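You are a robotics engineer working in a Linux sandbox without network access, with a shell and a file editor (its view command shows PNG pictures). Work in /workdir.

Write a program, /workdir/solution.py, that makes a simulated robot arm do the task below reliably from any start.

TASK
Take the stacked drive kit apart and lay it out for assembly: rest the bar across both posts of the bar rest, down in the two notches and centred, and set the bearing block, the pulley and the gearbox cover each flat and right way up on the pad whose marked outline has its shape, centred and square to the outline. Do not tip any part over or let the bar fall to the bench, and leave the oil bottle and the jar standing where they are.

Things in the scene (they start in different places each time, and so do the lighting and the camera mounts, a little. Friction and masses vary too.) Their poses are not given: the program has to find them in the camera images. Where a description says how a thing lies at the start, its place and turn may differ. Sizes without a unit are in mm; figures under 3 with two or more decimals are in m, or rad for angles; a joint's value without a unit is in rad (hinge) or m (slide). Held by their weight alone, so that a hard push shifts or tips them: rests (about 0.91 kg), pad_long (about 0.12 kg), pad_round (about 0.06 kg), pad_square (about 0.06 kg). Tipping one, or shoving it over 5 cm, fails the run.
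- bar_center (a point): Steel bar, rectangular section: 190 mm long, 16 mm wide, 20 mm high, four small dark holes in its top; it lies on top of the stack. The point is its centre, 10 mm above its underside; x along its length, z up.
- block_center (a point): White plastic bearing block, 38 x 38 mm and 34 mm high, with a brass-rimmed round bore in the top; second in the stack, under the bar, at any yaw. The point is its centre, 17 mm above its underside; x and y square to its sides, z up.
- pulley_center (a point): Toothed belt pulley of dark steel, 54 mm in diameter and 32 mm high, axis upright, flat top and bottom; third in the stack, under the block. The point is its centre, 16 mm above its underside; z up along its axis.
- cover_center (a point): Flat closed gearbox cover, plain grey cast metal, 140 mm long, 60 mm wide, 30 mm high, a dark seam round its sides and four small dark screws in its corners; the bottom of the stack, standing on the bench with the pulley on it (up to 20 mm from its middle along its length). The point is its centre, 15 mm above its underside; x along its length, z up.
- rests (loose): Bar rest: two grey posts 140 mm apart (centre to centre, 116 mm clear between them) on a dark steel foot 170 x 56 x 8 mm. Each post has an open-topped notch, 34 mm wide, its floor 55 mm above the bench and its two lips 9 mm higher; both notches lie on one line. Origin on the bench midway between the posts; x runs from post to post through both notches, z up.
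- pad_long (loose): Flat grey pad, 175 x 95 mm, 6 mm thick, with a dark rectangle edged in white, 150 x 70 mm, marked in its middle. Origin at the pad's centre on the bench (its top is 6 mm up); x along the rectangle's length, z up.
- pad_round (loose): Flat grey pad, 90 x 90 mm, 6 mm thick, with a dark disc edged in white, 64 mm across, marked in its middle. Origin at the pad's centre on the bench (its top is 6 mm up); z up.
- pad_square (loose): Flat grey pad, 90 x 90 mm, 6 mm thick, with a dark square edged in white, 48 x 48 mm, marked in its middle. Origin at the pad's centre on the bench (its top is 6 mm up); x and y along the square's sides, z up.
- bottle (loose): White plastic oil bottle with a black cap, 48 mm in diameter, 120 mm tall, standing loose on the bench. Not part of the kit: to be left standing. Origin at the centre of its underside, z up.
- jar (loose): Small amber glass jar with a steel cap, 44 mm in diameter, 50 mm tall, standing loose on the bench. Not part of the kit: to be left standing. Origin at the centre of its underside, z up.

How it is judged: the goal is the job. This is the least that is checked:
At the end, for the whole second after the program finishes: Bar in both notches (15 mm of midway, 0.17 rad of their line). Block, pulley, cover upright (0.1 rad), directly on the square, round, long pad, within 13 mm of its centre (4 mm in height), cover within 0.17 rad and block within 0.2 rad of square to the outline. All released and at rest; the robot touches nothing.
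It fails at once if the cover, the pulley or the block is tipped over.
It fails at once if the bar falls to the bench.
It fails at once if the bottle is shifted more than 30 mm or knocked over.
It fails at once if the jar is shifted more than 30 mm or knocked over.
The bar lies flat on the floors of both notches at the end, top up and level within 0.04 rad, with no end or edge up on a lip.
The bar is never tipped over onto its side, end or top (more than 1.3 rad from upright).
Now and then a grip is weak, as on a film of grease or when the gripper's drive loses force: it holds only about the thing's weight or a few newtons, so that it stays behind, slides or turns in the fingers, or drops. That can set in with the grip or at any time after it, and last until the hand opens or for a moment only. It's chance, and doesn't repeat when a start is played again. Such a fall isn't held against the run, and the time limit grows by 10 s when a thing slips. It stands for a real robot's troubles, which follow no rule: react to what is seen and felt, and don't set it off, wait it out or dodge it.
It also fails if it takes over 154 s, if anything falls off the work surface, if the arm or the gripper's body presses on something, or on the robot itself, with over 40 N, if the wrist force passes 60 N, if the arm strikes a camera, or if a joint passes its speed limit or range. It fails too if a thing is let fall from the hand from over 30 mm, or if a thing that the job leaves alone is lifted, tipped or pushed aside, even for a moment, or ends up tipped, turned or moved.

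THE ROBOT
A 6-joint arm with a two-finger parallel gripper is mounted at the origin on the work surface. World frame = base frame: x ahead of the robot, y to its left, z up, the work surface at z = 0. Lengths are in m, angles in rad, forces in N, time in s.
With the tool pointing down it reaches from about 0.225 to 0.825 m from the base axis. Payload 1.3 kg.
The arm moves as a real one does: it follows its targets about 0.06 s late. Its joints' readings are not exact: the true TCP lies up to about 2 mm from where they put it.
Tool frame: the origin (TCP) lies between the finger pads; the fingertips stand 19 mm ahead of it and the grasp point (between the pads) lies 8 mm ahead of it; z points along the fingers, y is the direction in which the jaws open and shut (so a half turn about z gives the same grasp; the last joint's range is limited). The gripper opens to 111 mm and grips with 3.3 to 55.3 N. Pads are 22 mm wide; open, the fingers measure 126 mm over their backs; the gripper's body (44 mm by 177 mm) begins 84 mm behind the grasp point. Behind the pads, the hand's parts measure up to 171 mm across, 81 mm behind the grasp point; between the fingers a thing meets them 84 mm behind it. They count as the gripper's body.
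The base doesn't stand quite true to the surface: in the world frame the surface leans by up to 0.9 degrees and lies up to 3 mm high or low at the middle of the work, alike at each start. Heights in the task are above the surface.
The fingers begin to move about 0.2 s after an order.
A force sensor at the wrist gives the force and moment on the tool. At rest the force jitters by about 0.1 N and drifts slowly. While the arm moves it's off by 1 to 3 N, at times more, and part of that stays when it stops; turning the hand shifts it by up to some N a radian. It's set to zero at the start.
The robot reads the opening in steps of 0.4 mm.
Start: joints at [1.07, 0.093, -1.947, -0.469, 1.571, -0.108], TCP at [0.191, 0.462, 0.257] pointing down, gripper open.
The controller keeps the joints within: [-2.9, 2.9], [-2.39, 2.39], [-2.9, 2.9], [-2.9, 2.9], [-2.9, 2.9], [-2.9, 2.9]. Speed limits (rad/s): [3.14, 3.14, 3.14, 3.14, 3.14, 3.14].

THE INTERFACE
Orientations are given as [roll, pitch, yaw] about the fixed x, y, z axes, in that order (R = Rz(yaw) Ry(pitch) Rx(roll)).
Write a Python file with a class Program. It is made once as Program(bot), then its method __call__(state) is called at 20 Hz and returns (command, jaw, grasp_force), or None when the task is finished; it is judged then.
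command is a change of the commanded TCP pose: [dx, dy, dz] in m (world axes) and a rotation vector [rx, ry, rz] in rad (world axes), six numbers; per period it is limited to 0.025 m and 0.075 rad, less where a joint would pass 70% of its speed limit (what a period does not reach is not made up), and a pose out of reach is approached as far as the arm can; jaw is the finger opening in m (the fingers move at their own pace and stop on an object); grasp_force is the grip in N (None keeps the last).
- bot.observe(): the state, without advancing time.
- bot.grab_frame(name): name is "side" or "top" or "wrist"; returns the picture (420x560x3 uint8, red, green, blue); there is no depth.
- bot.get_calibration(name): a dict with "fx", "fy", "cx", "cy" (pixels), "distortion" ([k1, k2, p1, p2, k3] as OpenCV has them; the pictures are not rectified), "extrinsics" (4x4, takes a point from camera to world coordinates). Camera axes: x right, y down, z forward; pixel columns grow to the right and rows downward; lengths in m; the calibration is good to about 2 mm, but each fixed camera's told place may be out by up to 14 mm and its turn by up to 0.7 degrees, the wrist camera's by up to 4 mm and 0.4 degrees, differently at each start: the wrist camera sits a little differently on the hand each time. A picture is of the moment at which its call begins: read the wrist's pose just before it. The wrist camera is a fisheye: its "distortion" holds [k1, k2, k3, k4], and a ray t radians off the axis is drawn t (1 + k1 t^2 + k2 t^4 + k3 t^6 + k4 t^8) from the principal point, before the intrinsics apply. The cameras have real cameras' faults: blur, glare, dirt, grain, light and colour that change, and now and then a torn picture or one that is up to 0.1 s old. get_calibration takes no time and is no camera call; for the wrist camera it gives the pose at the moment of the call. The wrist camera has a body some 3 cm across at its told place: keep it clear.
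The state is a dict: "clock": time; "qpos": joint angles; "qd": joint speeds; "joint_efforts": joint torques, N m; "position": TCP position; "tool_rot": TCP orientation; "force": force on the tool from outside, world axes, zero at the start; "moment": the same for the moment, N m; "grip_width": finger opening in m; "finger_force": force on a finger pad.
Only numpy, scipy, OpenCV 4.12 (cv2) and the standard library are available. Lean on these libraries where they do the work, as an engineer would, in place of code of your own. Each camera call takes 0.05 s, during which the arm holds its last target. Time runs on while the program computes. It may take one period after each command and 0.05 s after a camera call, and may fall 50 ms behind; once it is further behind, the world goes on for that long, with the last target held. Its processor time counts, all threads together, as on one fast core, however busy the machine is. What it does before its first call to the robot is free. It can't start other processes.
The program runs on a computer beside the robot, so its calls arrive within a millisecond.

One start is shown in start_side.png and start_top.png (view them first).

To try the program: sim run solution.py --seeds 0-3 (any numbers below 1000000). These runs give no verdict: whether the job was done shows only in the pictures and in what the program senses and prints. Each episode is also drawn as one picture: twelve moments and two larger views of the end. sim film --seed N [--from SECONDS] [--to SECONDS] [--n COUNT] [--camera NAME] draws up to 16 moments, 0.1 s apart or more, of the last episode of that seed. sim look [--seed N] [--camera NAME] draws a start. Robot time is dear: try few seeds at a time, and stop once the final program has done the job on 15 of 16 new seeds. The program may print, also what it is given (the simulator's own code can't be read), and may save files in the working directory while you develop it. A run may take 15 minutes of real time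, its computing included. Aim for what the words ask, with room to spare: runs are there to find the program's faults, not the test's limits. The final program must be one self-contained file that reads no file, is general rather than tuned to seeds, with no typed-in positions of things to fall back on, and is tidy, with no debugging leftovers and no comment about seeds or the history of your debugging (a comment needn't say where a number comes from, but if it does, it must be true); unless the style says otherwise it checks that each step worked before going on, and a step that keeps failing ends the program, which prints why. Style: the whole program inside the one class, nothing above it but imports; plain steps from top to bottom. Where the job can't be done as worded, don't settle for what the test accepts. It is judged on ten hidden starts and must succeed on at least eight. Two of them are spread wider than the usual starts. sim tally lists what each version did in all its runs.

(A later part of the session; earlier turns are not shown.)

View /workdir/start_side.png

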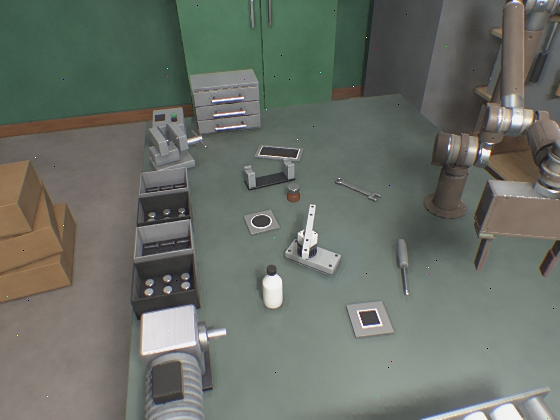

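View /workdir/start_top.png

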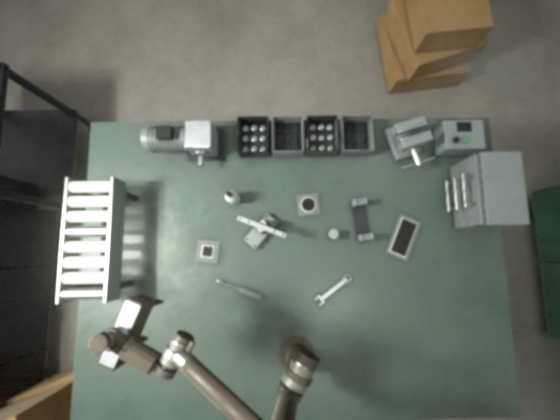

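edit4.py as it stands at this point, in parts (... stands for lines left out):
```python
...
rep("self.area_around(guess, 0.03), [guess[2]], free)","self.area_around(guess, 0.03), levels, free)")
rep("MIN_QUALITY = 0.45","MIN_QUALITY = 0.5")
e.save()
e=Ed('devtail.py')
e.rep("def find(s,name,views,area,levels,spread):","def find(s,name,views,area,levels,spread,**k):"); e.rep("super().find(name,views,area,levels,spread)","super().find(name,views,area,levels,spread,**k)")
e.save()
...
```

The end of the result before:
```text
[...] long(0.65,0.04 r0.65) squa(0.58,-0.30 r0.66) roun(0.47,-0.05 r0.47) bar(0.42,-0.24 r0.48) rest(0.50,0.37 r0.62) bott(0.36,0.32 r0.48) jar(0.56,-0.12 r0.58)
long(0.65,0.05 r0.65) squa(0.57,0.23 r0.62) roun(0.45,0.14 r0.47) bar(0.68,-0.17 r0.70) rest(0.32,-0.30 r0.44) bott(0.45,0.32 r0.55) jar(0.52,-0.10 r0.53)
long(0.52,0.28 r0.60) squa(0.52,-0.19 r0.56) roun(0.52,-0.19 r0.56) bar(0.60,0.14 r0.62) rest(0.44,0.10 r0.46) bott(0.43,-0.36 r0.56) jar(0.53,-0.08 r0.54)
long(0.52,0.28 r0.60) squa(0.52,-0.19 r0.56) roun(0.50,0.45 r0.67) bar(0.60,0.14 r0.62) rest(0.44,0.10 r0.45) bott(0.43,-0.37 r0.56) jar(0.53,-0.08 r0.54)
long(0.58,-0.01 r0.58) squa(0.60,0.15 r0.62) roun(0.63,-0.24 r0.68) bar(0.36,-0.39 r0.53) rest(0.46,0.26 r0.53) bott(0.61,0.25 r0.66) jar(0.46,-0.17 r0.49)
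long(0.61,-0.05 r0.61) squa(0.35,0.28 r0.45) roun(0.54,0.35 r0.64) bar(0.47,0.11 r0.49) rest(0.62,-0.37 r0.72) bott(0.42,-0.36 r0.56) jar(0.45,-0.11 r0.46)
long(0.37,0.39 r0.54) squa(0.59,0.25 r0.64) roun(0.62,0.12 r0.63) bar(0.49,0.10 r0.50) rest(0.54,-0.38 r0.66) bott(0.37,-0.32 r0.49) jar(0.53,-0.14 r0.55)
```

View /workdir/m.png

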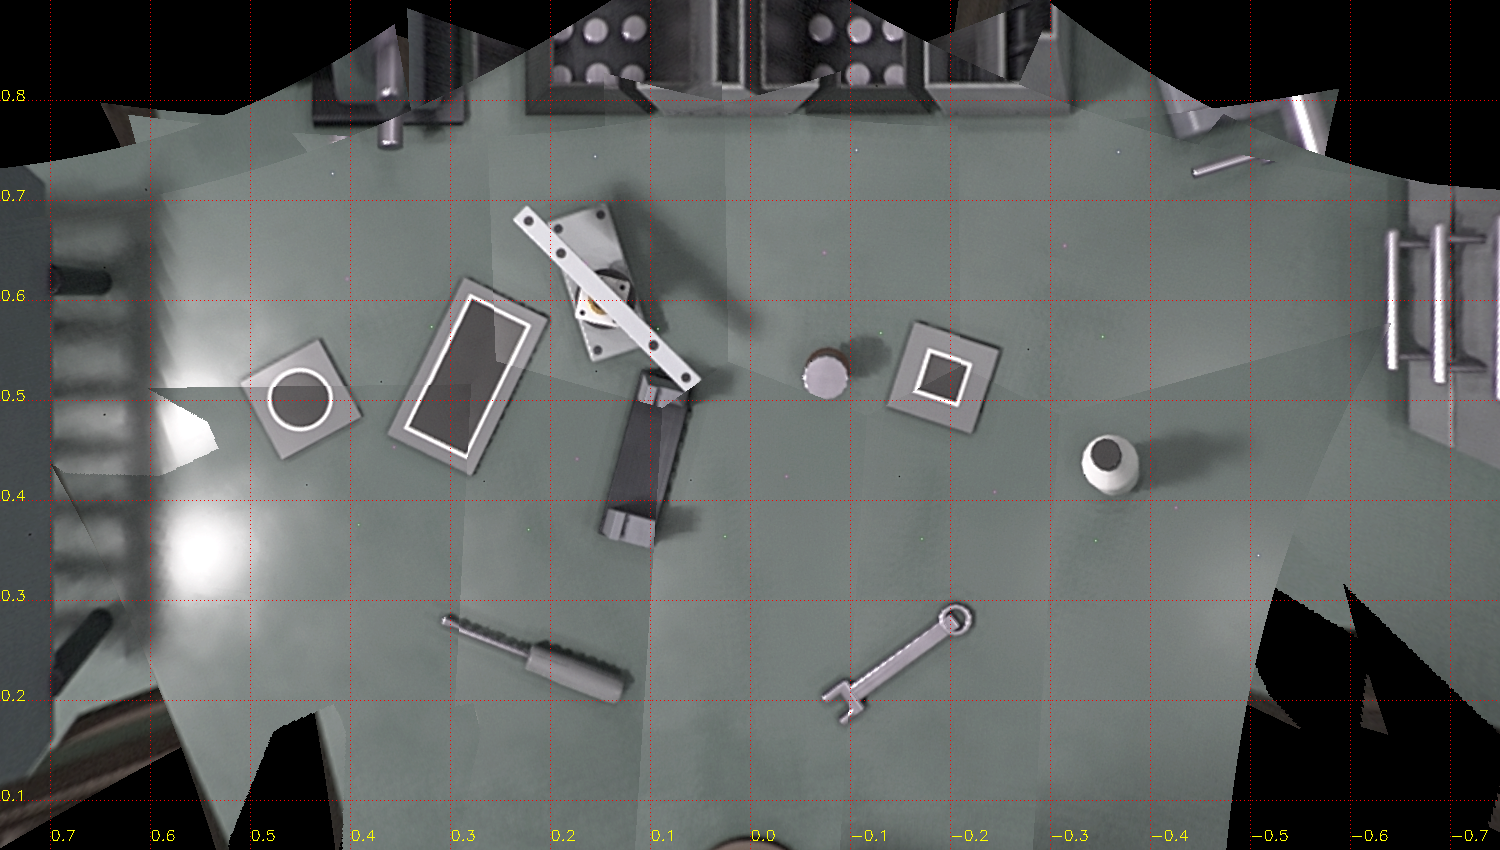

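```bash
cd /workdir; cat > solution.py <<'E'
import itertools

import cv2
import numpy as np
from scipy.ndimage import map_coordinates, maximum_filter1d, uniform_filter1d
from scipy.optimize import least_squares
from scipy.spatial.distance import cdist, pdist
from scipy.spatial.transform import Rotation


class Program:
    """Takes the drive kit apart and lays it out, guided by the wrist camera and by touch.

    A pose is [x, y, z, roll, pitch, yaw] in the bench frame, whose z = 0 is the bench top.
    A thing's origin is the middle of its underside. The hand frame is the tool frame turned
    half about x, so that roll = pitch = 0 points the fingers straight down.
    Steps that take robot time are generators, which yield one command per period.
    """

    # In the order of the job. Part: (seat, seat's height, width in the jaws, grasp height).
    PARTS = {
        "bar": ("rest", 0.055, 0.016, 0.016),
        "block": ("square pad", 0.006, 0.038, 0.020),
        "pulley": ("round pad", 0.006, 0.054, 0.019),
        "cover": ("long pad", 0.006, 0.060, 0.019),
    }
    PADS = ("long pad", "square pad", "round pad")
    STACK_LEVEL = {"bar": 0.096, "block": 0.062, "pulley": 0.030}

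    # Outlines seen from above, in mm: (x, y, z, length, width or 0 for a circle, shade, facing).
    # Shade is 1 if brighter inside than outside, -1 if darker, 0 if it may be either.
    # Facing, where given, keeps only the two sides of a rectangle that face along that axis.
    OUTLINES = {
        "bar": [(0, 0, 20, 189, 15.5, 1)] + [(x, 0, 20, 8, 0, -1) for x in (-85, -50, 50, 85)],
        "block": [(0, 0, 34, 37.5, 37.5, 1), (0, 0, 34, 16, 0, -1)]
        + [(x, y, 34, 5, 0, -1) for x in (-13.5, 13.5) for y in (-13.5, 13.5)],
        "pulley": [(0, 0, 32, 54, 0, 0)],
        "cover": [(0, 0, 30, 138, 58.5, 0)]
        + [(x, y, 30, 8.5, 0, -1) for x in (-60.5, 60.5) for y in (-21, 21)],
        "rest": [(0, 0, 8, 116, 56, 0, "y")] + [shape for x in (-70, 70) for shape in (
            (x, 0, 55, 24, 34, 1, "x"), (x, 0, 64, 24, 50, 1, "y"), (x, 0, 64, 24, 34, -1, "y"),
            (x, 21, 64, 24, 8, 1, "x"), (x, -21, 64, 24, 8, 1, "x"))],
        "long pad": [(0, 0, 6, 142, 62, -1), (0, 0, 6, 150, 70, 1), (0, 0, 6, 175, 95, 0)],
        "square pad": [(0, 0, 6, 40, 40, -1), (0, 0, 6, 48, 48, 1), (0, 0, 6, 90, 90, 0)],
        "round pad": [(0, 0, 6, 56, 0, -1), (0, 0, 6, 64, 0, 1), (0, 0, 6, 90, 90, 0)],
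        "bottle": [(0, 0, 120, 23, 0, -1), (0, 0, 80, 48, 0, 1)],
        "jar": [(0, 0, 50, 40, 0, 0)],
    }
    # Solid shapes, in mm: (x, y, height, length, width or 0 for a cylinder).
    SOLIDS = {
        "bar": [(0, 0, 20, 190, 16)],
        "block": [(0, 0, 34, 38, 38)],
        "pulley": [(0, 0, 32, 54, 0)],
        "cover": [(0, 0, 30, 140, 60)],
        "rest": [(0, 0, 8, 170, 56), (-70, 0, 64, 24, 50), (70, 0, 64, 24, 50)],
        "long pad": [(0, 0, 6, 175, 95)],
        "square pad": [(0, 0, 6, 90, 90)],
        "round pad": [(0, 0, 6, 90, 90)],
        "bottle": [(0, 0, 98, 48, 0), (0, 0, 120, 28, 0)],
        "jar": [(0, 0, 50, 44, 0)],
    }
    # The turn after which a thing looks the same; 0 for round things.
    SYMMETRY = {"bar": np.pi, "block": np.pi / 2, "pulley": 0, "cover": np.pi, "rest": np.pi,
                "long pad": np.pi, "square pad": np.pi / 2, "round pad": np.pi / 2,
                "bottle": 0, "jar": 0}

    HOME = (0.191, 0.462, 0.257, 0.0, 0.0, 1.178)   # the arm's target at the start
    TICK = 0.05
    REACH = (0.27, 0.77)            # distances from the base axis within which the hand travels
    FINGERTIPS = 0.019              # below the TCP
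    OPEN = 0.111
    JAW_ROOM = 0.026                # opening beyond a part's width when reaching round it
    GRIP = 50.0
    TRAVEL_HEIGHT = 0.175           # the hand clears the bottle and the full stack
    CLEARANCE = 0.018               # under a carried part
    ATTEMPTS = 5

    WORK_AREA = ((0.18, -0.57), (0.77, 0.57))       # searched for things
    LOW_AREA = ((0.10, -0.60), (0.785, 0.60))       # beyond it, tall equipment is assumed
    CLEAR_AREA = ((0.30, -0.60), (0.785, 0.60))     # nearer the base, hand tools are assumed

    DOUBTFUL, REJECTED = 0.7, 0.5   # limits on the share of an outline that the pictures confirm
    # How far a fit may move a pose: lying flat, lying anyhow, and held between the jaws.
    FLAT = (0.02, 0.02, 0, 0, 0, 0.2)
    LOOSE = (0.02, 0.02, 0.005, 0.03, 0.03, 0.2)
    HELD = (0.001, 0.001, 0.004, 0, 0.03, 0.005)

    def __init__(self, bot):
        cv2.setNumThreads(1)
        self.edges = {name: np.vstack([self.rim(*shape) for shape in shapes])
                      for name, shapes in self.OUTLINES.items()}
        self.bot = bot
        self.state = bot.observe()
        self.lens = bot.get_calibration("wrist")
        self.mount = np.linalg.inv(self.hand_in_world(self.state)) @ self.lens["extrinsics"]
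        self.mount_error = np.zeros(6)      # the wrist camera's true pose in its told frame
        self.bench = np.zeros(6)            # the bench frame in the world
        self.things = {}                    # name: pose
        self.pose = np.array(self.HOME)     # the hand's target, bench frame
        self.sent = self.matrix(self.HOME)  # the hand's target, world frame
        self.jaw = self.OPEN
        self.steps = self.job()

    def __call__(self, state):
        self.state = state
        try:
            return next(self.steps, None)
        except RuntimeError as reason:
            print(f"Stopped at {state['clock']:.1f} s: {reason}.")
            return None

    # ---------------------------------------------------------------- the job

    def job(self):
        yield from self.survey()
        yield from self.touch_bench()
        for part in self.PARTS:
            yield from self.locate(part, self.choose_grasp(part)[0][5])
            for _ in range(self.ATTEMPTS):
                yield from self.transfer(part)
                yield from self.locate(part, self.pose[5])
                if self.is_seated(part):
                    break
            else:
                raise RuntimeError(f"the {part} is not on its seat after {self.ATTEMPTS} tries")
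        print("Done: all four parts are laid out.")

    def survey(self):
        """Scan the bench, calibrate on the pads, and find everything else."""
        stations = [(0.53, y, 0.35, 0, 0, y) for y in (0.38, 0.13, -0.13, -0.38)]
        stations += [(0.38, y, 0.29, 0, 0, y - np.pi / 2) for y in (-0.38, -0.18, 0.04, 0.26, 0.46)]
        views = yield from self.photograph(np.array(stations))
        self.calibrate(views)
        for name in (*self.PADS, "bar", "rest", "jar", "bottle"):
            if name not in self.things:
                yield from self.discover(name, views, self.WORK_AREA, list(self.things.values()))
        top = self.things["bar"]
        yield from self.discover("cover", views, self.area_around(top, 0.05), [])
        for name in ("block", "pulley"):
            self.things[name] = np.r_[top[:2], self.STACK_LEVEL[name], 0, 0, 0]

    def calibrate(self, views):
        """Find the three pads and fit the bench plane and the camera's mount to their marks."""
        candidates = [self.search(name, views, self.WORK_AREA, [0.0], 0.006) for name in self.PADS]
        layouts = [layout for layout in itertools.product(*candidates)
                   if pdist([pose[:2] for pose, _ in layout]).min() > 0.08]
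        if not layouts:
            raise RuntimeError("cannot tell the three pads apart")
        best = max(layouts, key=lambda layout: sum(score for _, score in layout))
        pads = {name: pose for name, (pose, _) in zip(self.PADS, best)}
        for name, pose in self.fit(pads, views, self.FLAT, (12, 6, 3), calibrate=True).items():
            if self.quality(name, pose, views) > self.DOUBTFUL:
                self.things[name] = pose

    def discover(self, name, views, area, taken):
        """Find a thing in the scan, away from the places taken; look closer if in doubt."""
        levels = [self.STACK_LEVEL.get(name, 0.0)]
        for _ in range(3):
            pose, quality = self.find(name, views, area, levels, self.FLAT, taken)
            if quality < self.DOUBTFUL:
                close = yield from self.look(pose, 0.24, self.pose[5], [(-0.07, 0.03), (-0.04, -0.02)])
                pose, quality = self.find(name, close, self.area_around(pose, 0.05), levels, self.FLAT)
            if quality > self.REJECTED:
                self.things[name] = pose
                return
            taken = [*taken, pose]
        raise RuntimeError(f"cannot find the {name}")

    def touch_bench(self):
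        """Touch bare bench with the fingertips: pictures alone leave heights a few mm out."""
        self.jaw = 0.02
        spots = np.array([(x, y, self.FINGERTIPS, 0, 0, self.pose[5])
                          for x in np.arange(0.35, 0.7, 0.02) for y in np.arange(-0.4, 0.4, 0.02)])
        floors = self.floors(self.height_map(None, 0.03), spots, self.hand_points(self.jaw))
        detours = np.hypot(*(spots - self.things["bar"])[:, :2].T)
        spot = spots[np.argmin(1000 * floors + detours)]
        yield from self.travel(spot + [0, 0, 0.03, 0, 0, 0])
        felt = yield from self.feel_down(spot[2] + 0.009, spot[2] - 0.009)
        error = self.hand_pose()[2] - spot[2]
        if not felt or abs(error) > 0.009:
            raise RuntimeError("the bench is not at the height at which it was seen")
        self.bench[2] += error
        self.mount[2, 3] += error
        self.pose[2] -= error
        yield from self.rise()

    def locate(self, part, yaw):
        """Measure the part's pose from two close views, looking further afield if it has moved."""
        guess = self.things[part]
        levels = self.levels_near(part, guess)
        height = max(self.TRAVEL_HEIGHT, guess[2] + 0.12)
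        views = yield from self.look(guess, height, yaw, [(-0.045, 0.04), (-0.01, -0.03)])
        pose, quality = self.find(part, views, self.area_around(guess, 0.06), levels, self.LOOSE)
        if quality < self.DOUBTFUL - 0.1:
            views += yield from self.look(guess, 0.28, yaw, [(-0.07, -0.05), (0.03, 0.05)])
            pose, quality = self.find(part, views, self.area_around(guess, 0.16), levels, self.LOOSE)
        if quality < self.REJECTED:
            raise RuntimeError(f"cannot find the {part} lying right way up")

        level = self.level_under(part, pose)
        if abs(pose[2] - level) < 0.006 and np.hypot(*pose[3:5]) < 0.08:
            pose[2:5] = level, 0, 0
            pose = self.fit({part: pose}, views, self.FLAT, (3,))[part]
        self.things[part] = pose
        for name in ("rest", *self.PADS):       # the part may have nudged a seat next to it
            if np.hypot(*(self.things[name] - pose)[:2]) < 0.09:
                self.things.update(self.fit({name: self.things[name]}, views, self.FLAT, (8, 3)))

    def is_seated(self, part):
        """Whether the part lies centred, square and flat on its seat."""
        error = self.pose_of(np.linalg.inv(self.seat(part)) @ self.matrix(self.things[part]))
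        period = self.SYMMETRY[part]
        twist = abs((error[5] + period / 2) % period - period / 2) if period else 0.0
        offset = np.hypot(*error[:2])
        at_ends = offset + twist * self.SOLIDS[part][0][3] / 2000
        seated = at_ends < 0.007 and twist < 0.08 and np.abs(error[2:5]).max() < 0.001
        print(f"{part}: {'seated' if seated else 'not seated'},"
              f" {1000 * offset:.1f} mm off centre, {twist:.3f} rad off square")
        return seated

    def transfer(self, part):
        """One try at taking the part to its seat. Ends with the hand empty and raised."""
        pick, grip, goal = self.choose_grasp(part)
        width = self.PARTS[part][2]

        # Grasp it.
        self.jaw = width + self.JAW_ROOM
        yield from self.travel(pick + [0, 0, 0.04, 0, 0, 0])
        if not (yield from self.move([pick], speed=0.06, guard=8)):
            print(f"{part}: touched something on the way down")
            return (yield from self.rise())
        yield from self.settle()
        yield from self.move_jaws(0.0)
        if abs(self.state["grip_width"] - width) > 0.004:
            print(f"{part}: the jaws stopped at {1000 * self.state['grip_width']:.0f} mm")
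            return (yield from self.release(part))
        gripped = yield from self.pose_in_hand(part, np.linalg.inv(grip), [0.0])
        if self.is_weak():
            print(f"{part}: the grip is weak")
            return (yield from self.release(part))

        # Lift it, and see whether it came along.
        yield from self.move([np.r_[pick[:2], pick[2] + self.CLEARANCE, goal[3:5], pick[5]]], 0.08)
        slip = yield from self.slip_in_hand(part, gripped)
        if slip is None or slip.any() or self.is_weak():
            print(f"{part}: the grip gave way as it was lifted")
            return (yield from self.put_down(part, pick, grip, slip))

        # Carry it, and put it down as it now sits in the fingers.
        stop = yield from self.carry(part, grip, goal)
        slip = yield from self.slip_in_hand(part, gripped)
        yield from self.put_down(part, stop, grip, slip)

    def carry(self, part, grip, goal):
        """Carry the part to above the goal, and return the hand pose at which to put it down.

        If the grip weakens on the way, that is at the first clear place on the bench.
        """
        lean = self.matrix([0, 0, 0, *goal[3:5], 0])
        underside = self.rim(*self.SOLIDS[part][0], spacing=12)[:, :3] * [1, 1, 0]
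        load = self.apply(lean @ np.linalg.inv(grip), underside)
        hand = self.apply(lean, self.hand_points(self.PARTS[part][2]))
        heights = self.height_map(part, 0.016)
        poses = self.trajectory(self.plan_route(heights, load, hand, goal), 0.2, 1.0)

        on_bench = -load[:, 2].min()
        clear = self.floors(heights, poses, np.vstack([load, hand])) < on_bench + 0.001
        force, weak = np.array(self.state["force"]), False
        for pose, is_clear in zip(poses, clear):
            yield from self.command(pose)
            weak = weak or self.is_weak()
            if not self.is_holding(part) or (weak and is_clear):
                print(f"{part}: the grip gave way as it was carried")
                return np.r_[pose[:2], on_bench, pose[3:]]
            if np.linalg.norm(self.state["force"] - force) > 12:
                print(f"{part}: met something on the way, going over the top")
                yield from self.travel(goal + [0, 0, 0.04, 0, 0, 0])
                break
        return goal

    def put_down(self, part, hand, grip, slip):
        """Rest the part where this hand pose would have it, allowing for its slip, and let go."""
        resting = self.matrix(hand) @ np.linalg.inv(grip)
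        self.things[part] = self.pose_of(resting)
        if slip is None:
            return (yield from self.rise())
        height = hand[2]
        if slip.any():
            moved = self.pose_of(resting @ np.linalg.inv(self.matrix(slip)) @ grip)
            height = moved[2]
            above = np.r_[moved[:2], max(height, self.pose[2]), 0, moved[4], hand[5]]
            yield from self.move([above], speed=0.06, turn_rate=0.5, guard=8)
        yield from self.feel_down(height + 0.005, max(height - 0.009, hand[2] - 0.005))
        yield from self.release(part)

    def release(self, part):
        """Stop pressing down, open the jaws and rise."""
        unloaded = max(self.pose[2], self.hand_pose()[2])
        yield from self.command(np.r_[self.pose[:2], unloaded, self.pose[3:]])
        yield from self.move_jaws(max(self.state["grip_width"], self.PARTS[part][2]) + self.JAW_ROOM)
        yield from self.rise()

    def pose_in_hand(self, part, expected, drops):
        """The held part's frame in the hand frame, fitted from each drop below the expected one."""
        view = yield from self.take_picture()
        hand = self.matrix(self.hand_pose())
        guesses = [self.pose_of(hand @ expected) - [0, 0, drop, 0, 0, 0] for drop in drops]
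        poses = [self.fit({part: guess}, [view], self.HELD, (8, 3))[part] for guess in guesses]
        pose = max(poses, key=lambda pose: self.quality(part, pose, [view]))
        return np.linalg.inv(hand) @ self.matrix(pose)

    def slip_in_hand(self, part, gripped):
        """How the part has slid and turned since it was gripped, or None if it is gone."""
        if not self.is_holding(part):
            yield from self.move_jaws(0.0)
            if self.state["grip_width"] < 0.008:
                return None
        now = yield from self.pose_in_hand(part, gripped, [0.0, 0.009, 0.018])
        slip = self.pose_of(np.linalg.inv(gripped) @ now)
        return slip * (np.abs(slip) > [0.005, np.inf, 0.005, np.inf, 0.06, np.inf])

    def is_holding(self, part):
        return self.state["grip_width"] > self.PARTS[part][2] - 0.006

    def is_weak(self):
        return self.state["finger_force"] < 0.5 * self.GRIP

    # ---------------------------------------------------------------- planning

    def seat(self, part):
        name, height = self.PARTS[part][:2]
        return self.matrix(self.things[name] + [0, 0, height, 0, 0, 0])

    def levels_near(self, part, place):
        """The heights of the surfaces near a place that the part may be lying on."""
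        tops = [pose[2] + self.SOLIDS[name][0][2] / 1000 for name, pose in self.things.items()
                if name != part and name in self.PARTS and np.hypot(*(pose - place)[:2]) < 0.15]
        return [0.0, self.PARTS[part][1], *tops]

    def level_under(self, part, pose):
        """The height of what the middle of the part lies over."""
        seat = self.seat(part)[:3, 3]
        if np.hypot(*(pose[:2] - seat[:2])) < 0.02:
            return seat[2]
        return self.height_map(part, 0.0, surroundings=False)[tuple(self.cell_of(pose))]

    def hand_points(self, opening):
        """Points on the undersides of the fingers and the gripper's body, in the hand frame."""
        slabs = [(0, side * (1000 * opening + thickness) / 2, z, 22, thickness)
                 for side in (1, -1) for z, thickness in ((-19, 8), (20, 16))]
        slabs += [(0, 0, 73, 44, 177), (0, 0, 73, 14, 150)]
        return np.vstack([self.rim(*slab, spacing=10)[:, :3] for slab in slabs])

    @staticmethod
    def last_joint(poses):
        """Roughly the last joint's angle with the hand pointing down at these poses."""
        return np.arctan2(poses[..., 1], poses[..., 0]) - 0.1 - poses[..., 5]

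    def choose_grasp(self, part):
        """The hand's pose at the pick, its frame in the part's, and its pose at the seat.

        Prefers room round the hand at both ends, then a central upright grasp, then little turning.
        """
        _, _, width, height = self.PARTS[part]
        obstacles = np.vstack([self.apply(self.matrix(pose), self.rim(*solid)[:, :3])
                               for name, pose in self.things.items() if name != part
                               for solid in self.SOLIDS[name]])
        points = self.hand_points(width + self.JAW_ROOM)

        def stances(frame, grip):
            near = obstacles[np.hypot(*(obstacles[:, :2] - frame[:2, 3]).T) < 0.2]
            for turn in np.arange(0, 6.28, self.SYMMETRY[part] or np.pi / 8):
                hand = frame @ self.matrix([0, 0, 0, 0, 0, turn]) @ grip
                under = self.apply(hand, points)
                gaps = cdist(under[:, :2], near[:, :2])[under[:, 2:] < near[:, 2] + 0.002]
                cramped = 1 - gaps.min(initial=0.03) / 0.03
                for full_turn in (-2 * np.pi, 0, 2 * np.pi):
                    pose = self.pose_of(hand) * [1, 1, 1, 0, 1, 1] + [0, 0, 0, 0, 0, full_turn]
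                    if abs(self.last_joint(pose)) < 2.55:
                        yield 20 * cramped ** 2 + 0.1 * pose[5] ** 2, pose

        options = []
        shifts = (0.0, -0.025, 0.025) if self.SOLIDS[part][0][3] > 100 else (0.0,)
        for shift, lean in itertools.product(shifts, (0.0, -0.45, 0.45)):
            grip = (self.matrix([shift, 0, height + 0.008 * abs(lean), 0, lean, 0])
                    @ self.matrix([0, 0, 0.008, 0, 0, 0]))
            for (a, pick), (b, goal) in itertools.product(
                    stances(self.matrix(self.things[part]), grip), stances(self.seat(part), grip)):
                turning = abs(goal[5] - pick[5]) + 0.4 * abs(pick[5] - self.pose[5])
                options.append((a + b + turning + 20 * abs(lean) + 250 * abs(shift), pick, grip, goal))
        return min(options, key=lambda option: option[0])[1:]

    def height_map(self, part, margin, surroundings=True):
        """Heights of everything but the part, grown sideways by margin, in 4 mm cells."""
        heights = np.zeros((300, 400), np.float32)
        if surroundings:
            heights[:] = 0.13
            for area, height in ((self.LOW_AREA, 0.025), (self.CLEAR_AREA, 0.0)):
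                (i, j), (k, m) = self.cell_of(np.array(area))
                heights[i:k, j:m] = height
        for name in self.things.keys() - {part}:
            for solid in self.SOLIDS[name]:
                points = self.apply(self.matrix(self.things[name]), self.corners(solid))
                hull = cv2.convexHull(self.cell_of(points)[:, ::-1].copy())
                layer = cv2.fillConvexPoly(np.zeros_like(heights), hull, points[:, 2].max())
                heights = np.maximum(heights, layer)
        size = 2 * round(margin / 0.004) + 1
        return cv2.dilate(heights, cv2.getStructuringElement(cv2.MORPH_ELLIPSE, (size, size)))

    @staticmethod
    def cell_of(points):
        return np.round((points[..., :2] + [0.1, 0.8]) / 0.004).clip(0, [299, 399]).astype(np.int32)

    def floors(self, heights, poses, points):
        """For each pose, the TCP height at which one of the points it carries touches down."""
        spots = (poses[:, :1] + 1j * poses[:, 1:2]
                 + np.exp(1j * poses[:, 5:]) * (points[:, 0] + 1j * points[:, 1]))
        cells = self.cell_of(np.dstack([spots.real, spots.imag]))
        return (heights[cells[..., 0], cells[..., 1]] - points[:, 2]).max(1)

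    def plan_route(self, heights, load, hand, goal):
        """Waypoints to just above the goal: a short, low curve that goes round things, not over.

        A part that falls from such a route has a short way down, mostly onto bare bench.
        """
        start, end = self.pose, goal + [0, 0, self.CLEARANCE, 0, 0, 0]
        on_bench = -load[:, 2].min()
        line = goal[:2] - start[:2]
        aside = np.array([-line[1], line[0]]) / (np.hypot(*line) + 1e-9)
        t = np.linspace(0, 1, 50)[:, None]
        bends = np.linspace(-0.3, 0.3, 7)
        routes = []
        for first, second, turning in itertools.product(bends, bends, ((0, 1), (0, 0.4), (0.6, 1))):
            route = start + t * (goal - start)
            route[:, :2] += 3 * t * (1 - t) * ((1 - t) * first + t * second) * aside
            route[:, 5] = np.interp(t[:, 0], turning, (start[5], goal[5]))

            under_load = self.floors(heights, route, load)
            floor = np.maximum(under_load, self.floors(heights, route, hand)) + self.CLEARANCE
            floor[[0, -1]] = np.maximum(floor[[0, -1]], [start[2], end[2]])
            along = np.r_[0, np.cumsum(np.hypot(*np.diff(route[:, :2], axis=0).T))]
            route[:, 2] = (maximum_filter1d(floor, 3) - 1.5 * np.abs(along - along[:, None])).max(1)

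            steps = np.diff(np.vstack([start, route, goal]), axis=0)
            lengths = np.maximum(np.linalg.norm(steps[:, :3], axis=1), 0.2 * np.abs(steps[:, 5]))
            beneath = under_load - on_bench
            risk = 1 + 15 * (route[:, 2] - on_bench) + (beneath > 0.001) + 40 * beneath
            reach = np.hypot(route[:, 0], route[:, 1])
            beyond = (np.abs(reach - reach.clip(*self.REACH)).max()
                      + max(0, np.abs(self.last_joint(route)).max() - 2.7))
            routes.append((lengths @ np.r_[risk, risk[-1]] + 1000 * beyond, route))
        return np.vstack([min(routes, key=lambda option: option[0])[1], end])

    # ---------------------------------------------------------------- vision

    def look(self, place, height, yaw, offsets):
        """Views from above a place, each offset along the hand's x and y."""
        above = np.r_[place[:2], height, 0, 0, yaw]
        above[5] += self.last_joint(above) - self.last_joint(above).clip(-2.55, 2.55)
        stations = np.array([np.r_[self.apply(self.matrix(above), np.r_[offset, 0]), above[3:]]
                             for offset in offsets])
        reach = np.hypot(stations[:, :1], stations[:, 1:2])
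        stations[:, :2] *= reach.clip(*self.REACH) / reach
        return (yield from self.photograph(stations))

    def photograph(self, stations):
        """A view from each station, with the jaws wide open."""
        self.jaw = self.OPEN
        views = []
        for station in stations:
            yield from self.travel(station)
            views.append((yield from self.take_picture()))
            if np.linalg.norm(views[-1]["hand"][:3, 3] - self.sent[:3, 3]) > 0.012:
                self.sent = views[-1]["hand"]       # the controller did not make up the full move
        return views

    def take_picture(self):
        yield from self.settle()
        state = self.bot.observe()
        return self.make_view(state, self.bot.grab_frame("wrist"))

    def make_view(self, state, picture):
        """A picture's log brightness, its gradient, and a mask of what the hand leaves clear."""
        grey = cv2.cvtColor(picture, cv2.COLOR_RGB2GRAY).astype(np.float32)
        grey = np.log(cv2.GaussianBlur(grey, (0, 0), 0.8) + 15)
        clear = np.zeros(grey.shape, np.uint8)
        clear[3:340, 3:-3] = 1      # the gripper's body fills the rows below
        to_camera = np.linalg.inv(self.mount @ self.matrix(self.mount_error))
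        for side in (1, -1):
            finger = [(x, side * (state["grip_width"] / 2 + y), z) for x in (0.011, -0.011)
                      for y, z in ((0.0, -0.019), (0.008, -0.019), (0.0, 0.03), (0.02, 0.06))]
            self.blank(clear, self.project(to_camera, np.array(finger)))
        return {"hand": self.hand_in_world(state), "grey": grey,
                "clear": cv2.erode(clear, np.ones((7, 7))),
                "slope": [cv2.Sobel(grey, -1, dx, 1 - dx, scale=1 / 8) for dx in (1, 0)]}

    @staticmethod
    def blank(mask, pixels):
        cv2.fillConvexPoly(mask, cv2.convexHull(np.round(pixels).astype(np.int32)), 0)

    def bench_to_camera(self, views, bench, mount_error):
        cameras = np.array([view["hand"] for view in views]) @ self.mount @ self.matrix(mount_error)
        return np.linalg.inv(cameras) @ self.matrix(bench)

    def project(self, to_camera, points):
        """Fisheye pixel coordinates of points, including those beside or behind the camera."""
        rays = self.apply(to_camera, points)
        radius = np.hypot(rays[..., 0], rays[..., 1]) + 1e-12
        angle = np.arctan2(radius, rays[..., 2])
        drawn = angle * np.polyval([*self.lens["distortion"][3::-1], 1], angle ** 2)
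        return (rays[..., :2] * (drawn / radius)[..., None] * [self.lens["fx"], self.lens["fy"]]
                + [self.lens["cx"], self.lens["cy"]])

    @staticmethod
    def edge_strength(slope):
        """From a gradient of log brightness per pixel to 0 (noise) up to 1 (a clear edge)."""
        return slope ** 2 / (slope ** 2 + 0.025 ** 2)

    @staticmethod
    def area_around(pose, reach):
        return pose[:2] - reach, pose[:2] + reach

    def find(self, name, views, area, levels, spread, taken=()):
        """Search the area, refine the candidates, and return the best pose and its quality."""
        poses = [self.fit({name: pose}, views, spread, (5, 3))[name]
                 for pose, _ in self.search(name, views, area, levels, 0.002, taken)]
        qualities = [self.quality(name, pose, views) * (pose[2] > -0.007) for pose in poses]
        return poses[np.argmax(qualities)], max(qualities)

    def edge_maps(self, views, origin, shape, cell, height, slack):
        """For 16 directions, how well the views agree on an edge at each cell of a level plane."""
        rows, columns = np.meshgrid(*[np.arange(1.5, n, 4) for n in shape], indexing="ij")
        grid = np.dstack([origin[0] + rows * cell, origin[1] + columns * cell, 0 * rows + height])
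        spread = np.ones((2 * round(slack / cell) + 1,) * 2, np.uint8)
        turns = np.arange(256) * 2 * np.pi / 256
        tables = [np.uint8(255 * np.cos(turns - k * np.pi / 8).clip(0) ** 6) for k in range(16)]
        total = np.zeros((16, *shape), np.float32)
        seen = np.full(shape, 0.7, np.float32)      # so that one view alone counts for less
        for view, camera in zip(views, self.bench_to_camera(views, self.bench, self.mount_error)):
            pixels = cv2.resize(self.project(camera, grid).astype(np.float32), shape[::-1])
            grey = cv2.remap(view["grey"], pixels, None, cv2.INTER_LINEAR)
            clear = cv2.erode(cv2.remap(view["clear"], pixels, None, cv2.INTER_NEAREST), None)
            slope, angle = cv2.cartToPolar(cv2.Sobel(grey, -1, 0, 1, scale=1 / 8),
                                           cv2.Sobel(grey, -1, 1, 0, scale=1 / 8))
            strength = (255 * self.edge_strength(0.6 * slope) * clear).astype(np.uint8)
            direction = (angle * (255.9 / (2 * np.pi))).astype(np.uint8)
            for layer, table in zip(total, tables):
                match = cv2.multiply(cv2.LUT(direction, table), strength, scale=1 / 255)
                cv2.accumulate(cv2.dilate(match, spread), layer)
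            seen += clear
        return total / (255 * seen)

    def search(self, name, views, area, levels, slack, taken=(), cell=0.002):
        """The three flat poses in the area whose outlines best match the views, with scores."""
        edges = self.edges[name]
        border = int(np.hypot(edges[:, 0], edges[:, 1]).max() / cell) + 2
        size = np.ceil(np.subtract(area[1], area[0]) / cell).astype(int)
        shape = tuple(int(n) for n in (size + 2 * border + 3) // 4 * 4)
        origin = np.array(area[0]) - border * cell
        best, best_yaw, best_level = np.zeros((3, *size), np.float32)
        for level in levels:
            maps = {}
            for z in np.unique(edges[:, 2]):
                rising = self.edge_maps(views, origin, shape, cell, level + z, slack)
                falling = np.roll(rising, 8, axis=0)
                maps[z] = {-1: rising, 1: falling, 0: 0.8 * np.maximum(rising, falling)}
            for yaw in np.arange(0, self.SYMMETRY[name] or 1e-3, min(0.15, 2.5 / border)):
                turned = self.apply(self.matrix([0, 0, 0, 0, 0, yaw]), edges[:, :3])
                cells = np.round(turned[:, :2] / cell).astype(int) + border
                layers = np.round((np.arctan2(edges[:, 4], edges[:, 3]) + yaw) * 8 / np.pi)
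                score = np.zeros(size, np.float32)
                for (i, j), k, z, shade in zip(cells, layers.astype(int) % 16, *edges[:, [2, 5]].T):
                    score += maps[z][shade][k, i:i + size[0], j:j + size[1]]
                better = score > best
                best[better], best_yaw[better], best_level[better] = score[better], yaw, level

        peaks = cv2.GaussianBlur(best, (0, 0), 0.5 * slack / cell)
        for pose in taken:
            i, j = (pose[:2] - area[0]) / cell
            cv2.circle(peaks, (int(j), int(i)), int(0.05 / cell), 0, -1)
        found = []
        for _ in range(3):
            i, j = np.unravel_index(peaks.argmax(), peaks.shape)
            pose = np.r_[area[0] + np.array([i, j]) * cell, best_level[i, j], 0, 0, best_yaw[i, j]]
            found.append((pose, best[i, j] / len(edges)))
            cv2.circle(peaks, (int(j), int(i)), int(10 * slack / cell), 0, -1)
        return found

    def edge_profiles(self, name, pose, view, camera, reach):
        """The gradient across each visible outline point, within reach pixels of its image."""
        edges = self.edges[name]
        to_camera = camera @ self.matrix(pose)
        pixels = self.project(to_camera, edges[:, :3])
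        tangents = np.c_[-edges[:, 4], edges[:, 3], np.zeros(len(edges))]
        along = self.project(to_camera, edges[:, :3] + 1e-4 * tangents) - pixels
        normals = np.c_[-along[:, 1], along[:, 0]] / np.linalg.norm(along, axis=1)[:, None]

        clear = view["clear"].copy()
        for other in self.things.keys() - {name}:       # taller things hide the outline
            place = self.things[other]
            for solid in self.SOLIDS[other]:
                if place[2] + solid[2] / 1000 > pose[2] + edges[:, 2].max() + 0.005:
                    self.blank(clear, self.project(camera @ self.matrix(place), self.corners(solid)))
        visible = map_coordinates(clear, pixels.T[::-1], order=0) > 0
        edges, pixels, normals = edges[visible], pixels[visible], normals[visible]

        offsets = np.arange(-reach, reach + 0.1, 0.25)
        samples = pixels[:, None] + normals[:, None] * offsets[:, None]
        gx, gy = (map_coordinates(g, samples.transpose(2, 0, 1)[::-1], order=1) for g in view["slope"])
        across = gx * normals[:, :1] + gy * normals[:, 1:]
        astray = np.abs(gx * normals[:, 1:] - gy * normals[:, :1])
        profiles = np.where(edges[:, 5:] == 0, np.abs(across), -edges[:, 5:] * across)
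        return edges[:, :3], samples, normals, offsets, (profiles - 0.7 * astray).clip(0)

    def fit(self, poses, views, spread, reaches, calibrate=False):
        """Refine poses, each free to move by about spread, until the outlines lie on image edges.

        Each round looks for edges within the next of reaches (pixels). With calibrate, the bench
        plane and the camera's mount are refined as well.
        """
        start = np.array([self.bench, self.mount_error, *poses.values()])
        scale = np.array([[0, 0, 0.003, 0.012, 0.012, 0], [0.003] * 3 + [0.005] * 3]
                         + [spread] * len(poses))
        scale[:2] *= calibrate
        free = scale > 0

        def unpack(change):
            values = start.copy()
            values[free] += change * scale[free]
            return values

        def misfit(change, matches, reach):
            bench, mount_error, *placed = unpack(change)
            cameras = self.bench_to_camera(views, bench, mount_error)
            frames = [self.matrix(pose) for pose in placed]
            errors = [change]
            for v, t, points, targets, normals, weights in matches:
                gaps = ((self.project(cameras[v] @ frames[t], points) - targets) * normals).sum(1)
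                errors.append(weights * np.arcsinh(gaps * 3 / reach))   # discounts wrong matches
            return np.concatenate(errors)

        change = np.zeros(free.sum())
        for reach in reaches:
            bench, mount_error, *placed = unpack(change)
            cameras = self.bench_to_camera(views, bench, mount_error)
            matches = []
            for (v, view), (t, name) in itertools.product(enumerate(views), enumerate(poses)):
                points, samples, normals, offsets, profiles = self.edge_profiles(
                    name, placed[t], view, cameras[v], reach)
                if len(points):
                    peaks = (profiles * (1 - 0.5 * (offsets / reach) ** 2)).argmax(1)
                    picked = np.arange(len(points)), peaks
                    weights = self.edge_strength(profiles[picked]) * (np.abs(offsets[peaks]) < reach)
                    matches.append((v, t, points, samples[picked], normals, weights))
            change = least_squares(misfit, change, max_nfev=5, ftol=1e-3, args=(matches, reach)).x
        self.bench, self.mount_error, *placed = unpack(change)
        return dict(zip(poses, placed))

    def quality(self, name, pose, views):
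        """The share of the thing's outline that the views confirm, 0 to 1."""
        cameras = self.bench_to_camera(views, self.bench, self.mount_error)
        slopes = np.concatenate([self.edge_profiles(name, pose, view, camera, 1)[-1].max(1)
                                 for view, camera in zip(views, cameras)])
        return self.edge_strength(slopes).sum() / (len(slopes) + 0.2 * len(self.edges[name]))

    # ---------------------------------------------------------------- motion

    def travel(self, goal):
        """Take the hand to the goal, crossing the bench above everything on it."""
        waypoints = [np.r_[pose[:2], max(pose[2], self.TRAVEL_HEIGHT), pose[3:]]
                     for pose in (self.pose, goal)]
        if not (yield from self.move([*waypoints, goal])):
            raise RuntimeError("the hand ran into something")

    def rise(self):
        """Go straight up, clear of everything."""
        above = np.r_[self.pose[:2], max(self.pose[2], self.TRAVEL_HEIGHT), self.pose[3:]]
        if not (yield from self.move([above], speed=0.2)):
            raise RuntimeError("the hand caught on something as it rose")

    def feel_down(self, slow_from, lowest):
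        """Lower the hand until it feels a contact, creeping between two heights. True if felt."""
        def at(height):
            return [np.r_[self.pose[:2], min(height, self.pose[2]), self.pose[3:]]]

        free = yield from self.move(at(slow_from), speed=0.06, guard=8)
        if free:
            yield from self.wait(0.15)
            free = yield from self.move(at(lowest), speed=0.015, guard=3.5)
        yield from self.wait(0.1)
        return not free

    def move_jaws(self, opening):
        """Order an opening and wait until the fingers have stopped."""
        self.jaw = min(opening, self.OPEN)
        yield from self.wait(0.3)
        for _ in range(20):
            before = self.state["grip_width"]
            yield from self.wait(0.1)
            if abs(self.state["grip_width"] - before) < 0.0005:
                return

    def move(self, waypoints, speed=0.32, turn_rate=1.4, guard=25):
        """Follow the waypoints. Stops and returns False if the force changes by over guard (N)."""
        force = np.array(self.state["force"])
        for pose in self.trajectory(waypoints, speed, turn_rate):
            yield from self.command(pose)
            if np.linalg.norm(self.state["force"] - force) > guard:
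                return False
        return True

    def trajectory(self, waypoints, speed, turn_rate):
        """One pose per period through the waypoints, with smoothed start, corners and stop."""
        corners = np.vstack([self.pose, waypoints])
        path = np.vstack([np.linspace(a, b, 6) for a, b in zip(corners, corners[1:])])
        steps = np.diff(path, axis=0)
        durations = np.max([np.linalg.norm(steps[:, :3], axis=1) / speed,
                            np.linalg.norm(steps[:, 3:], axis=1) / turn_rate,
                            np.abs(np.diff(self.last_joint(path))) / 1.7], axis=0)
        times = np.r_[0, np.cumsum(durations + 1e-6)]
        ramp = int(speed / 0.09)
        ticks = np.arange(-ramp - 2, times[-1] / self.TICK + ramp + 3) * self.TICK
        progress = uniform_filter1d(ticks.clip(0, times[-1]), 2 * ramp + 1, mode="nearest")
        poses = np.transpose([np.interp(progress, times, column) for column in path.T])
        return uniform_filter1d(poses, 5, axis=0, mode="nearest")[1:]

    def settle(self):
        """Wait, at most 0.8 s, until the arm has stood still for three periods."""
        still = 0
        for _ in range(16):
            yield from self.command(self.pose)
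            still = still + 1 if np.abs(self.state["qd"]).max() < 0.025 else 0
            if still == 3:
                return

    def wait(self, seconds):
        for _ in range(round(seconds / self.TICK)):
            yield from self.command(self.pose)

    def command(self, pose):
        """One control period with the hand's target at the pose."""
        target = self.matrix(self.bench) @ self.matrix(pose)
        turn = Rotation.from_matrix(target[:3, :3] @ self.sent[:3, :3].T).as_rotvec()
        change = np.r_[target[:3, 3] - self.sent[:3, 3], turn]
        self.sent, self.pose = target, np.array(pose, float)
        yield change, self.jaw, self.GRIP

    # ---------------------------------------------------------------- geometry

    def hand_in_world(self, state):
        return self.matrix(np.r_[state["position"], state["tool_rot"]]) @ np.diag([1, -1, -1, 1])

    def hand_pose(self):
        return self.pose_of(np.linalg.inv(self.matrix(self.bench)) @ self.hand_in_world(self.state))

    @staticmethod
    def matrix(pose):
        matrix = np.eye(4)
        matrix[:3, :3] = Rotation.from_euler("xyz", pose[3:]).as_matrix()
        matrix[:3, 3] = pose[:3]
        return matrix

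    @staticmethod
    def pose_of(matrix):
        return np.r_[matrix[:3, 3], Rotation.from_matrix(matrix[:3, :3]).as_euler("xyz")]

    @staticmethod
    def apply(matrix, points):
        return points @ matrix[:3, :3].T + matrix[:3, 3]

    @staticmethod
    def rim(x, y, z, length, width, shade=0, facing="xy", spacing=4):
        """Points round a rectangle or circle given in mm: rows of x, y, z (m), normal, shade."""
        if width:
            rows = []
            for axis, sign in itertools.product(facing, (1, -1)):
                nx, ny, across, side = (1, 0, length, width) if axis == "x" else (0, 1, width, length)
                count = max(1, round(side / spacing))
                for along in side * ((np.arange(count) + 0.5) / count - 0.5):
                    rows.append((sign * nx * across / 2 + ny * along,
                                 sign * ny * across / 2 + nx * along, sign * nx, sign * ny))
            px, py, nx, ny = np.transpose(rows)
        else:
            angle = np.linspace(0, 2 * np.pi, max(8, round(np.pi * length / spacing)), False)
            nx, ny = np.cos(angle), np.sin(angle)
            px, py = nx * length / 2, ny * length / 2
        ones = np.ones_like(px)
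        return np.c_[(x + px) / 1000, (y + py) / 1000, z * ones / 1000, nx, ny, shade * ones]

    def corners(self, solid):
        """Points whose convex hull is the solid."""
        x, y, height, length, width = solid
        if width:
            top = np.array([(x + i * length / 2, y + j * width / 2, height)
                            for i in (1, -1) for j in (1, -1)]) / 1000
        else:
            top = self.rim(x, y, height, length, 0, spacing=10)[:, :3]
        return np.vstack([top, top * [1, 1, 0]])
E
cat > edit5.py <<'E'
from ed import Ed
e=Ed('devtail.py')
e.block("    def read_scene","    def pose_in_hand",'''    def survey(s):
        s.qs=[]
        yield from super().survey()
        s.note('bench',s.bench[2:5],'mount',s.mount_error,*s.qs); s.qs=None
        s.ev.append(('scene',None,list(range(len(s.raw))),dict(s.things),None))
    def find(s,name,views,area,levels,spread,*k):
        p,q=super().find(name,views,area,levels,spread,*k)
        if s.qs is None:
            s.note('find',name,p,round(q,2)); s.ev.append(('find',name,[v['id'] for v in views],dict(s.things,**{name:p}),(area,levels,spread)))
        else: s.qs.append('%s %.2f'%(name,q))
        return p,q
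    def choose_grasp(s,part):
        r=super().choose_grasp(part)
        if abs(r[1][0,3])>1e-4: s.note('SPECIAL GRIP',part,s.pose_of(r[1]))
        return r
''')
e.rep("s.note('inhand',part,(s.pose_of(np.linalg.inv(expected)@r)*1000).round(1),","d=s.pose_of(np.linalg.inv(expected)@r)*1000\n        if abs(d[2])>3 or abs(d[4])>40: s.note('inhand',part,d.round(1),")
e.rep("if n!=part and (b[n]!=s.things[n]).any()","if n!=part and abs(b[n]-s.things[n])[:2].max()>.0015")
e.rep("s.note('down',r,((s.hand_pose()-np.r_[s.pose[:2],h,s.pose[3:]])*1000).round(1),s.state['force'].round(1))","s.note('down',r,'above lowest %.1f'%(1000*(s.hand_pose()[2]-a[0])))")
e.rep("plan_carry","plan_route")
e.save()
E
python3 edit5.py; ./go.sh 9-14 | grep -v drawn
```

```text
seed 9: ran (96.77 s, 4.53 s of it while the program computed)
  peaks (forces smoothed over 0.04 s; joint_speed as a share of its limit): {'wrist_N': 5.99, 'joint_speed': 0.45}
  printed:
    [23.2] bench [-0.0001  0.0105 -0.0037] mount [-0.0027  0.0004  0.0002 -0.0006  0.0044 -0.0138] bar 0.87 rest 0.71 jar 0.85 bottle 0.57 bottle 0.82 cover 0.84
    FILE runs/03df927b.pkl
    [26.6] down True above lowest 9.5
    [30.3] find bar [ 0.4645 -0.3965  0.0968  0.0109 -0.0003  0.0482] 0.8
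    [33.2] inhand bar [-1.   1.9  4.5 -0.   7.1  3.1] w 0.0158 ff 49.9 [-0.8 -1.  -0.8]
    [40.9] down True above lowest 4.1
    [44.6] find bar [ 0.4158  0.3737  0.0548 -0.0107  0.0025  0.1574] 0.86
    bar: seated, 2.1 mm off centre, 0.011 rad off square
    [48.7] find block [ 0.4581 -0.3955  0.0623 -0.0179 -0.0056  0.6377] 0.86
    [57.6] down True above lowest 4.7
    [61.6] find block [ 0.4798  0.1861  0.0069  0.0122 -0.0042  1.0579] 0.8
    block: seated, 0.4 mm off centre, 0.007 rad off square
    [65.4] find pulley [ 0.458  -0.3964  0.0307 -0.0515 -0.0008 -0.0064] 0.67
    [74.9] down True above lowest 4.7
    [78.7] find pulley [ 0.6923  0.1278  0.0039 -0.0254  0.0263 -0.0076] 0.76
    pulley: seated, 1.8 mm off centre, 0.000 rad off square
    [82.7] find cover [ 0.4562 -0.3932  0.0011 -0.0175  0.0004  1.6749] 0.83
    [91.0] down True above lowest 5.0
    [95.3] find cover [ 0.543   0.0456  0.0066 -0.0228 -0.0077  0.4255] 0.85
    cover: seated, 2.6 mm off centre, 0.004 rad off square
    Done: all four parts are laid out.
seed 10: ran (90.15 s, 4.5 s of it while the program computed)
  peaks (forces smoothed over 0.04 s; joint_speed as a share of its limit): {'wrist_N': 5.8, 'joint_speed': 0.47}
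  printed:
    [22.7] bench [-0.0009  0.0091 -0.0011] mount [ 0.0004 -0.0026 -0.0017  0.0004  0.0096 -0.0102] bar 0.88 rest 0.78 jar 0.91 bottle 0.57 bottle 0.84 cover 0.85
    FILE runs/0379fdd6.pkl
    [25.9] down True above lowest 11.2
    [29.8] find bar [ 0.6138  0.2946  0.0962  0.0101 -0.0025  2.3499] 0.84
    [36.6] down True above lowest 5.1
    [40.1] find bar [ 0.4245  0.2374  0.0556 -0.0063  0.0039  0.2549] 0.88
    bar: seated, 1.9 mm off centre, 0.010 rad off square
    [43.1] find block [ 0.6149  0.2894  0.0622 -0.0004  0.0111  0.9699] 0.85
    [52.8] down True above lowest 5.4
    [57.0] find block [ 0.5625 -0.2463  0.0078  0.0046 -0.0167  1.3831] 0.75
    block: seated, 1.6 mm off centre, 0.008 rad off square
    [61.0] find pulley [ 0.6145  0.287   0.0291 -0.0222  0.0153 -0.0029] 0.83
    [68.0] down True above lowest 5.3
    [71.8] find pulley [ 0.4667  0.0734  0.0066 -0.0187  0.0438  0.0049] 0.84
    pulley: seated, 0.7 mm off centre, 0.000 rad off square
    [74.9] find cover [ 0.6125  0.2841  0.0004 -0.0206 -0.0051  1.3253] 0.88
    [84.9] down True above lowest 5.3
    [88.7] find cover [ 0.3981 -0.3236  0.0091 -0.0126 -0.0375  0.3468] 0.84
    cover: seated, 0.4 mm off centre, 0.000 rad off square
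    Done: all four parts are laid out.
seed 11: ran (86.87 s, 4.27 s of it while the program computed)
  peaks (forces smoothed over 0.04 s; joint_speed as a share of its limit): {'wrist_N': 13.29, 'joint_speed': 0.41}
  printed:
    [21.4] bench [-0.0014  0.0098 -0.0044] mount [-0.002  -0.0019 -0.0021  0.0037  0.001  -0.0147] bar 0.87 rest 0.77 jar 0.93 bottle 0.64 bottle 0.85 cover 0.87
    FILE runs/0384f2ee.pkl
    [25.1] down True above lowest 10.0
    [28.9] find bar [ 0.6097 -0.0338  0.0957  0.0107 -0.0032  2.0537] 0.86
    [36.4] inhand bar [-0.2  0.9  4.1 -0.   8.4  1.3] w 0.0158 ff 49.9 [-0.6  0.2 -2.6]
    [37.7] down True above lowest 5.1
    [41.2] find bar [ 0.3172  0.3909  0.0554 -0.0049  0.0019  0.0403] 0.89
    bar: seated, 2.1 mm off centre, 0.008 rad off square
    [44.7] find block [ 0.6136 -0.036   0.062  -0.0036 -0.0023  1.4092] 0.87
    [53.3] down True above lowest 6.0
    [56.9] find block [ 0.3145 -0.3151  0.0081  0.0092  0.0019  0.0242] 0.87
    block: seated, 1.1 mm off centre, 0.011 rad off square
    [60.4] find pulley [ 0.6139 -0.0343  0.03   -0.0075  0.021  -0.0064] 0.78
    [67.8] down True above lowest 5.8
    [71.7] find pulley [ 0.5045 -0.1907  0.0071 -0.0183  0.0503 -0.0133] 0.81
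    pulley: seated, 1.9 mm off centre, 0.000 rad off square
    [74.7] find cover [ 0.6034 -0.0411 -0.     -0.0115  0.0011  0.4603] 0.86
    [80.0] inhand cover [ 0.8 -0.4  5.2  0.   1.6  1.9] w 0.0598 ff 49.9 [-0.6  0.6 -4. ]
    [81.3] down True above lowest 5.5
    [85.4] find cover [ 0.5626  0.1497  0.0059 -0.0337  0.0082  2.7735] 0.85
    cover: seated, 1.7 mm off centre, 0.000 rad off square
    Done: all four parts are laid out.
seed 12: ran (85.88 s, 3.42 s of it while the program computed)
  peaks (forces smoothed over 0.04 s; joint_speed as a share of its limit): {'wrist_N': 14.9, 'joint_speed': 0.5}
  printed:
    [20.6] bench [ 0.0013  0.0094 -0.002 ] mount [-0.0023  0.0008  0.0014  0.0016  0.011  -0.0135] bar 0.90 rest 0.80 jar 0.94 bottle 0.63 bottle 0.86 cover 0.83
    FILE runs/0302010e.pkl
    [24.2] down True above lowest 7.9
    [27.7] find bar [ 0.4242  0.1283  0.0959 -0.0021 -0.0035  1.9216] 0.89
    [34.5] down True above lowest 5.5
    [38.5] find bar [ 0.6334  0.0957  0.0548  0.007  -0.0014  2.9638] 0.9
    bar: seated, 1.5 mm off centre, 0.008 rad off square
    [41.3] find block [ 0.4307  0.1281  0.0612 -0.0153 -0.0105  0.9386] 0.89
    [49.9] down True above lowest 5.7
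    [54.0] find block [ 0.6175 -0.267   0.006   0.0079 -0.0117  0.0679] 0.86
    block: seated, 1.8 mm off centre, 0.021 rad off square
    [57.6] find pulley [ 0.4289  0.127   0.0295 -0.0212  0.0296 -0.0056] 0.78
    [65.6] down True above lowest 5.5
    [69.3] find pulley [ 0.4371 -0.3278  0.008  -0.0141  0.0351 -0.0077] 0.82
    pulley: seated, 2.2 mm off centre, 0.000 rad off square
    [72.5] find cover [ 0.4323  0.1412  0.0001 -0.0177 -0.0094  1.3726] 0.88
    [80.3] down True above lowest 5.2
    [84.4] find cover [ 0.5002  0.4259  0.0056 -0.0498 -0.0139  2.7608] 0.87
    cover: seated, 1.7 mm off centre, 0.002 rad off square
    Done: all four parts are laid out.
seed 13: ran (89.73 s, 4.08 s of it while the program computed)
  peaks (forces smoothed over 0.04 s; joint_speed as a share of its limit): {'wrist_N': 11.45, 'joint_speed': 0.57}
  printed:
    [22.9] bench [-0.0001  0.0093 -0.0059] mount [-0.0029 -0.0001 -0.0003 -0.0015  0.0028 -0.0146] bar 0.83 rest 0.80 jar 0.84 bottle 0.61 bottle 0.84 cover 0.85
    FILE runs/038a5ca8.pkl
    [27.8] down True above lowest 7.8
    [31.4] find bar [ 0.4042  0.2419  0.096   0.0332 -0.01    1.3541] 0.79
    [39.4] down True above lowest 4.9
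    [43.4] find bar [ 0.5608  0.2146  0.0556 -0.0183  0.0037  0.0068] 0.88
    bar: seated, 2.5 mm off centre, 0.008 rad off square
    [45.9] find block [ 0.4044  0.2387  0.0619 -0.0056 -0.0041  0.6186] 0.86
    [54.9] down True above lowest 5.8
    [58.6] find block [ 0.3693 -0.3003  0.0078  0.0077 -0.0008  0.402 ] 0.77
    block: seated, 1.5 mm off centre, 0.018 rad off square
    [62.4] find pulley [ 0.4032  0.2389  0.0295 -0.0346  0.0186  0.0177] 0.76
    [65.6] WEAK ONSET  24.1
    [65.8] inhand pulley [ 0.2  0.  -4.2 -0.  -6.3  0. ] w 0.0533 ff 50.0 [ 0.3  0.3 -3. ]
    [67.5] inhand pulley [-0.2 -0.1 -4.9 -0.  -0.2  0. ] w 0.0533 ff 50.0 [ 0.5  1.  -3.4]
    [68.6] down True above lowest 9.7
    [72.3] find pulley [ 0.4562  0.0465  0.0046 -0.0298  0.0304 -0.004 ] 0.81
    pulley: seated, 2.2 mm off centre, 0.000 rad off square
    [75.7] find cover [ 0.4069  0.2573 -0.001   0.0419 -0.0063  1.4375] 0.82
    [84.0] down True above lowest 5.0
    [88.3] find cover [ 0.6389  0.0297  0.0056 -0.007   0.0136  2.6496] 0.82
    cover: seated, 2.7 mm off centre, 0.003 rad off square
    Done: all four parts are laid out.
seed 14: ran (93.58 s, 4.93 s of it while the program computed)
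  peaks (forces smoothed over 0.04 s; joint_speed as a share of its limit): {'wrist_N': 5.95, 'joint_speed': 0.51}
  printed:
    [22.4] bench [-0.0003  0.0101 -0.0034] mount [-0.0033 -0.0017 -0.0004  0.0004  0.0097 -0.0136] bar 0.72 rest 0.83 jar 0.91 bottle 0.50 bottle 0.80 cover 0.77
    FILE runs/0476f509.pkl
    [26.2] down True above lowest 9.6
    [31.0] find bar [ 0.5457 -0.3669  0.0964 -0.0118  0.001   1.1543] 0.84
    [34.5] inhand bar [  0.5  -0.5  -3.1  -0.  -24.5   6. ] w 0.0158 ff 36.5 [ 0.4  0.  -2.8]
    [38.4] down True above lowest 5.5
    [42.3] find bar [ 0.3593 -0.3237  0.056   0.0292 -0.001   3.0402] 0.88
    bar: seated, 1.6 mm off centre, 0.017 rad off square
    [45.1] find block [ 0.5422 -0.3633  0.0619 -0.0088 -0.0172  0.0785] 0.78
    [52.2] down True above lowest 5.2
    [56.5] find block [ 0.5448 -0.0308  0.0067 -0.0102  0.0032  1.0497] 0.77
    block: seated, 1.7 mm off centre, 0.002 rad off square
    [60.1] find pulley [ 0.5427 -0.364   0.0292  0.0031  0.0514  0.0174] 0.77
    [70.0] down True above lowest 4.6
    [74.3] find pulley [ 0.5037  0.3858  0.0033 -0.0143  0.0519  0.0061] 0.79
    pulley: seated, 1.8 mm off centre, 0.000 rad off square
    [78.6] find cover [ 0.5502 -0.3827  0.0008  0.0087  0.      1.9707] 0.88
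    [88.0] down True above lowest 4.8
    [92.1] find cover [ 0.6468  0.219   0.0061  0.0257 -0.0033  0.2197] 0.8
    cover: seated, 1.5 mm off centre, 0.003 rad off square
    Done: all four parts are laid out.
6 run
```

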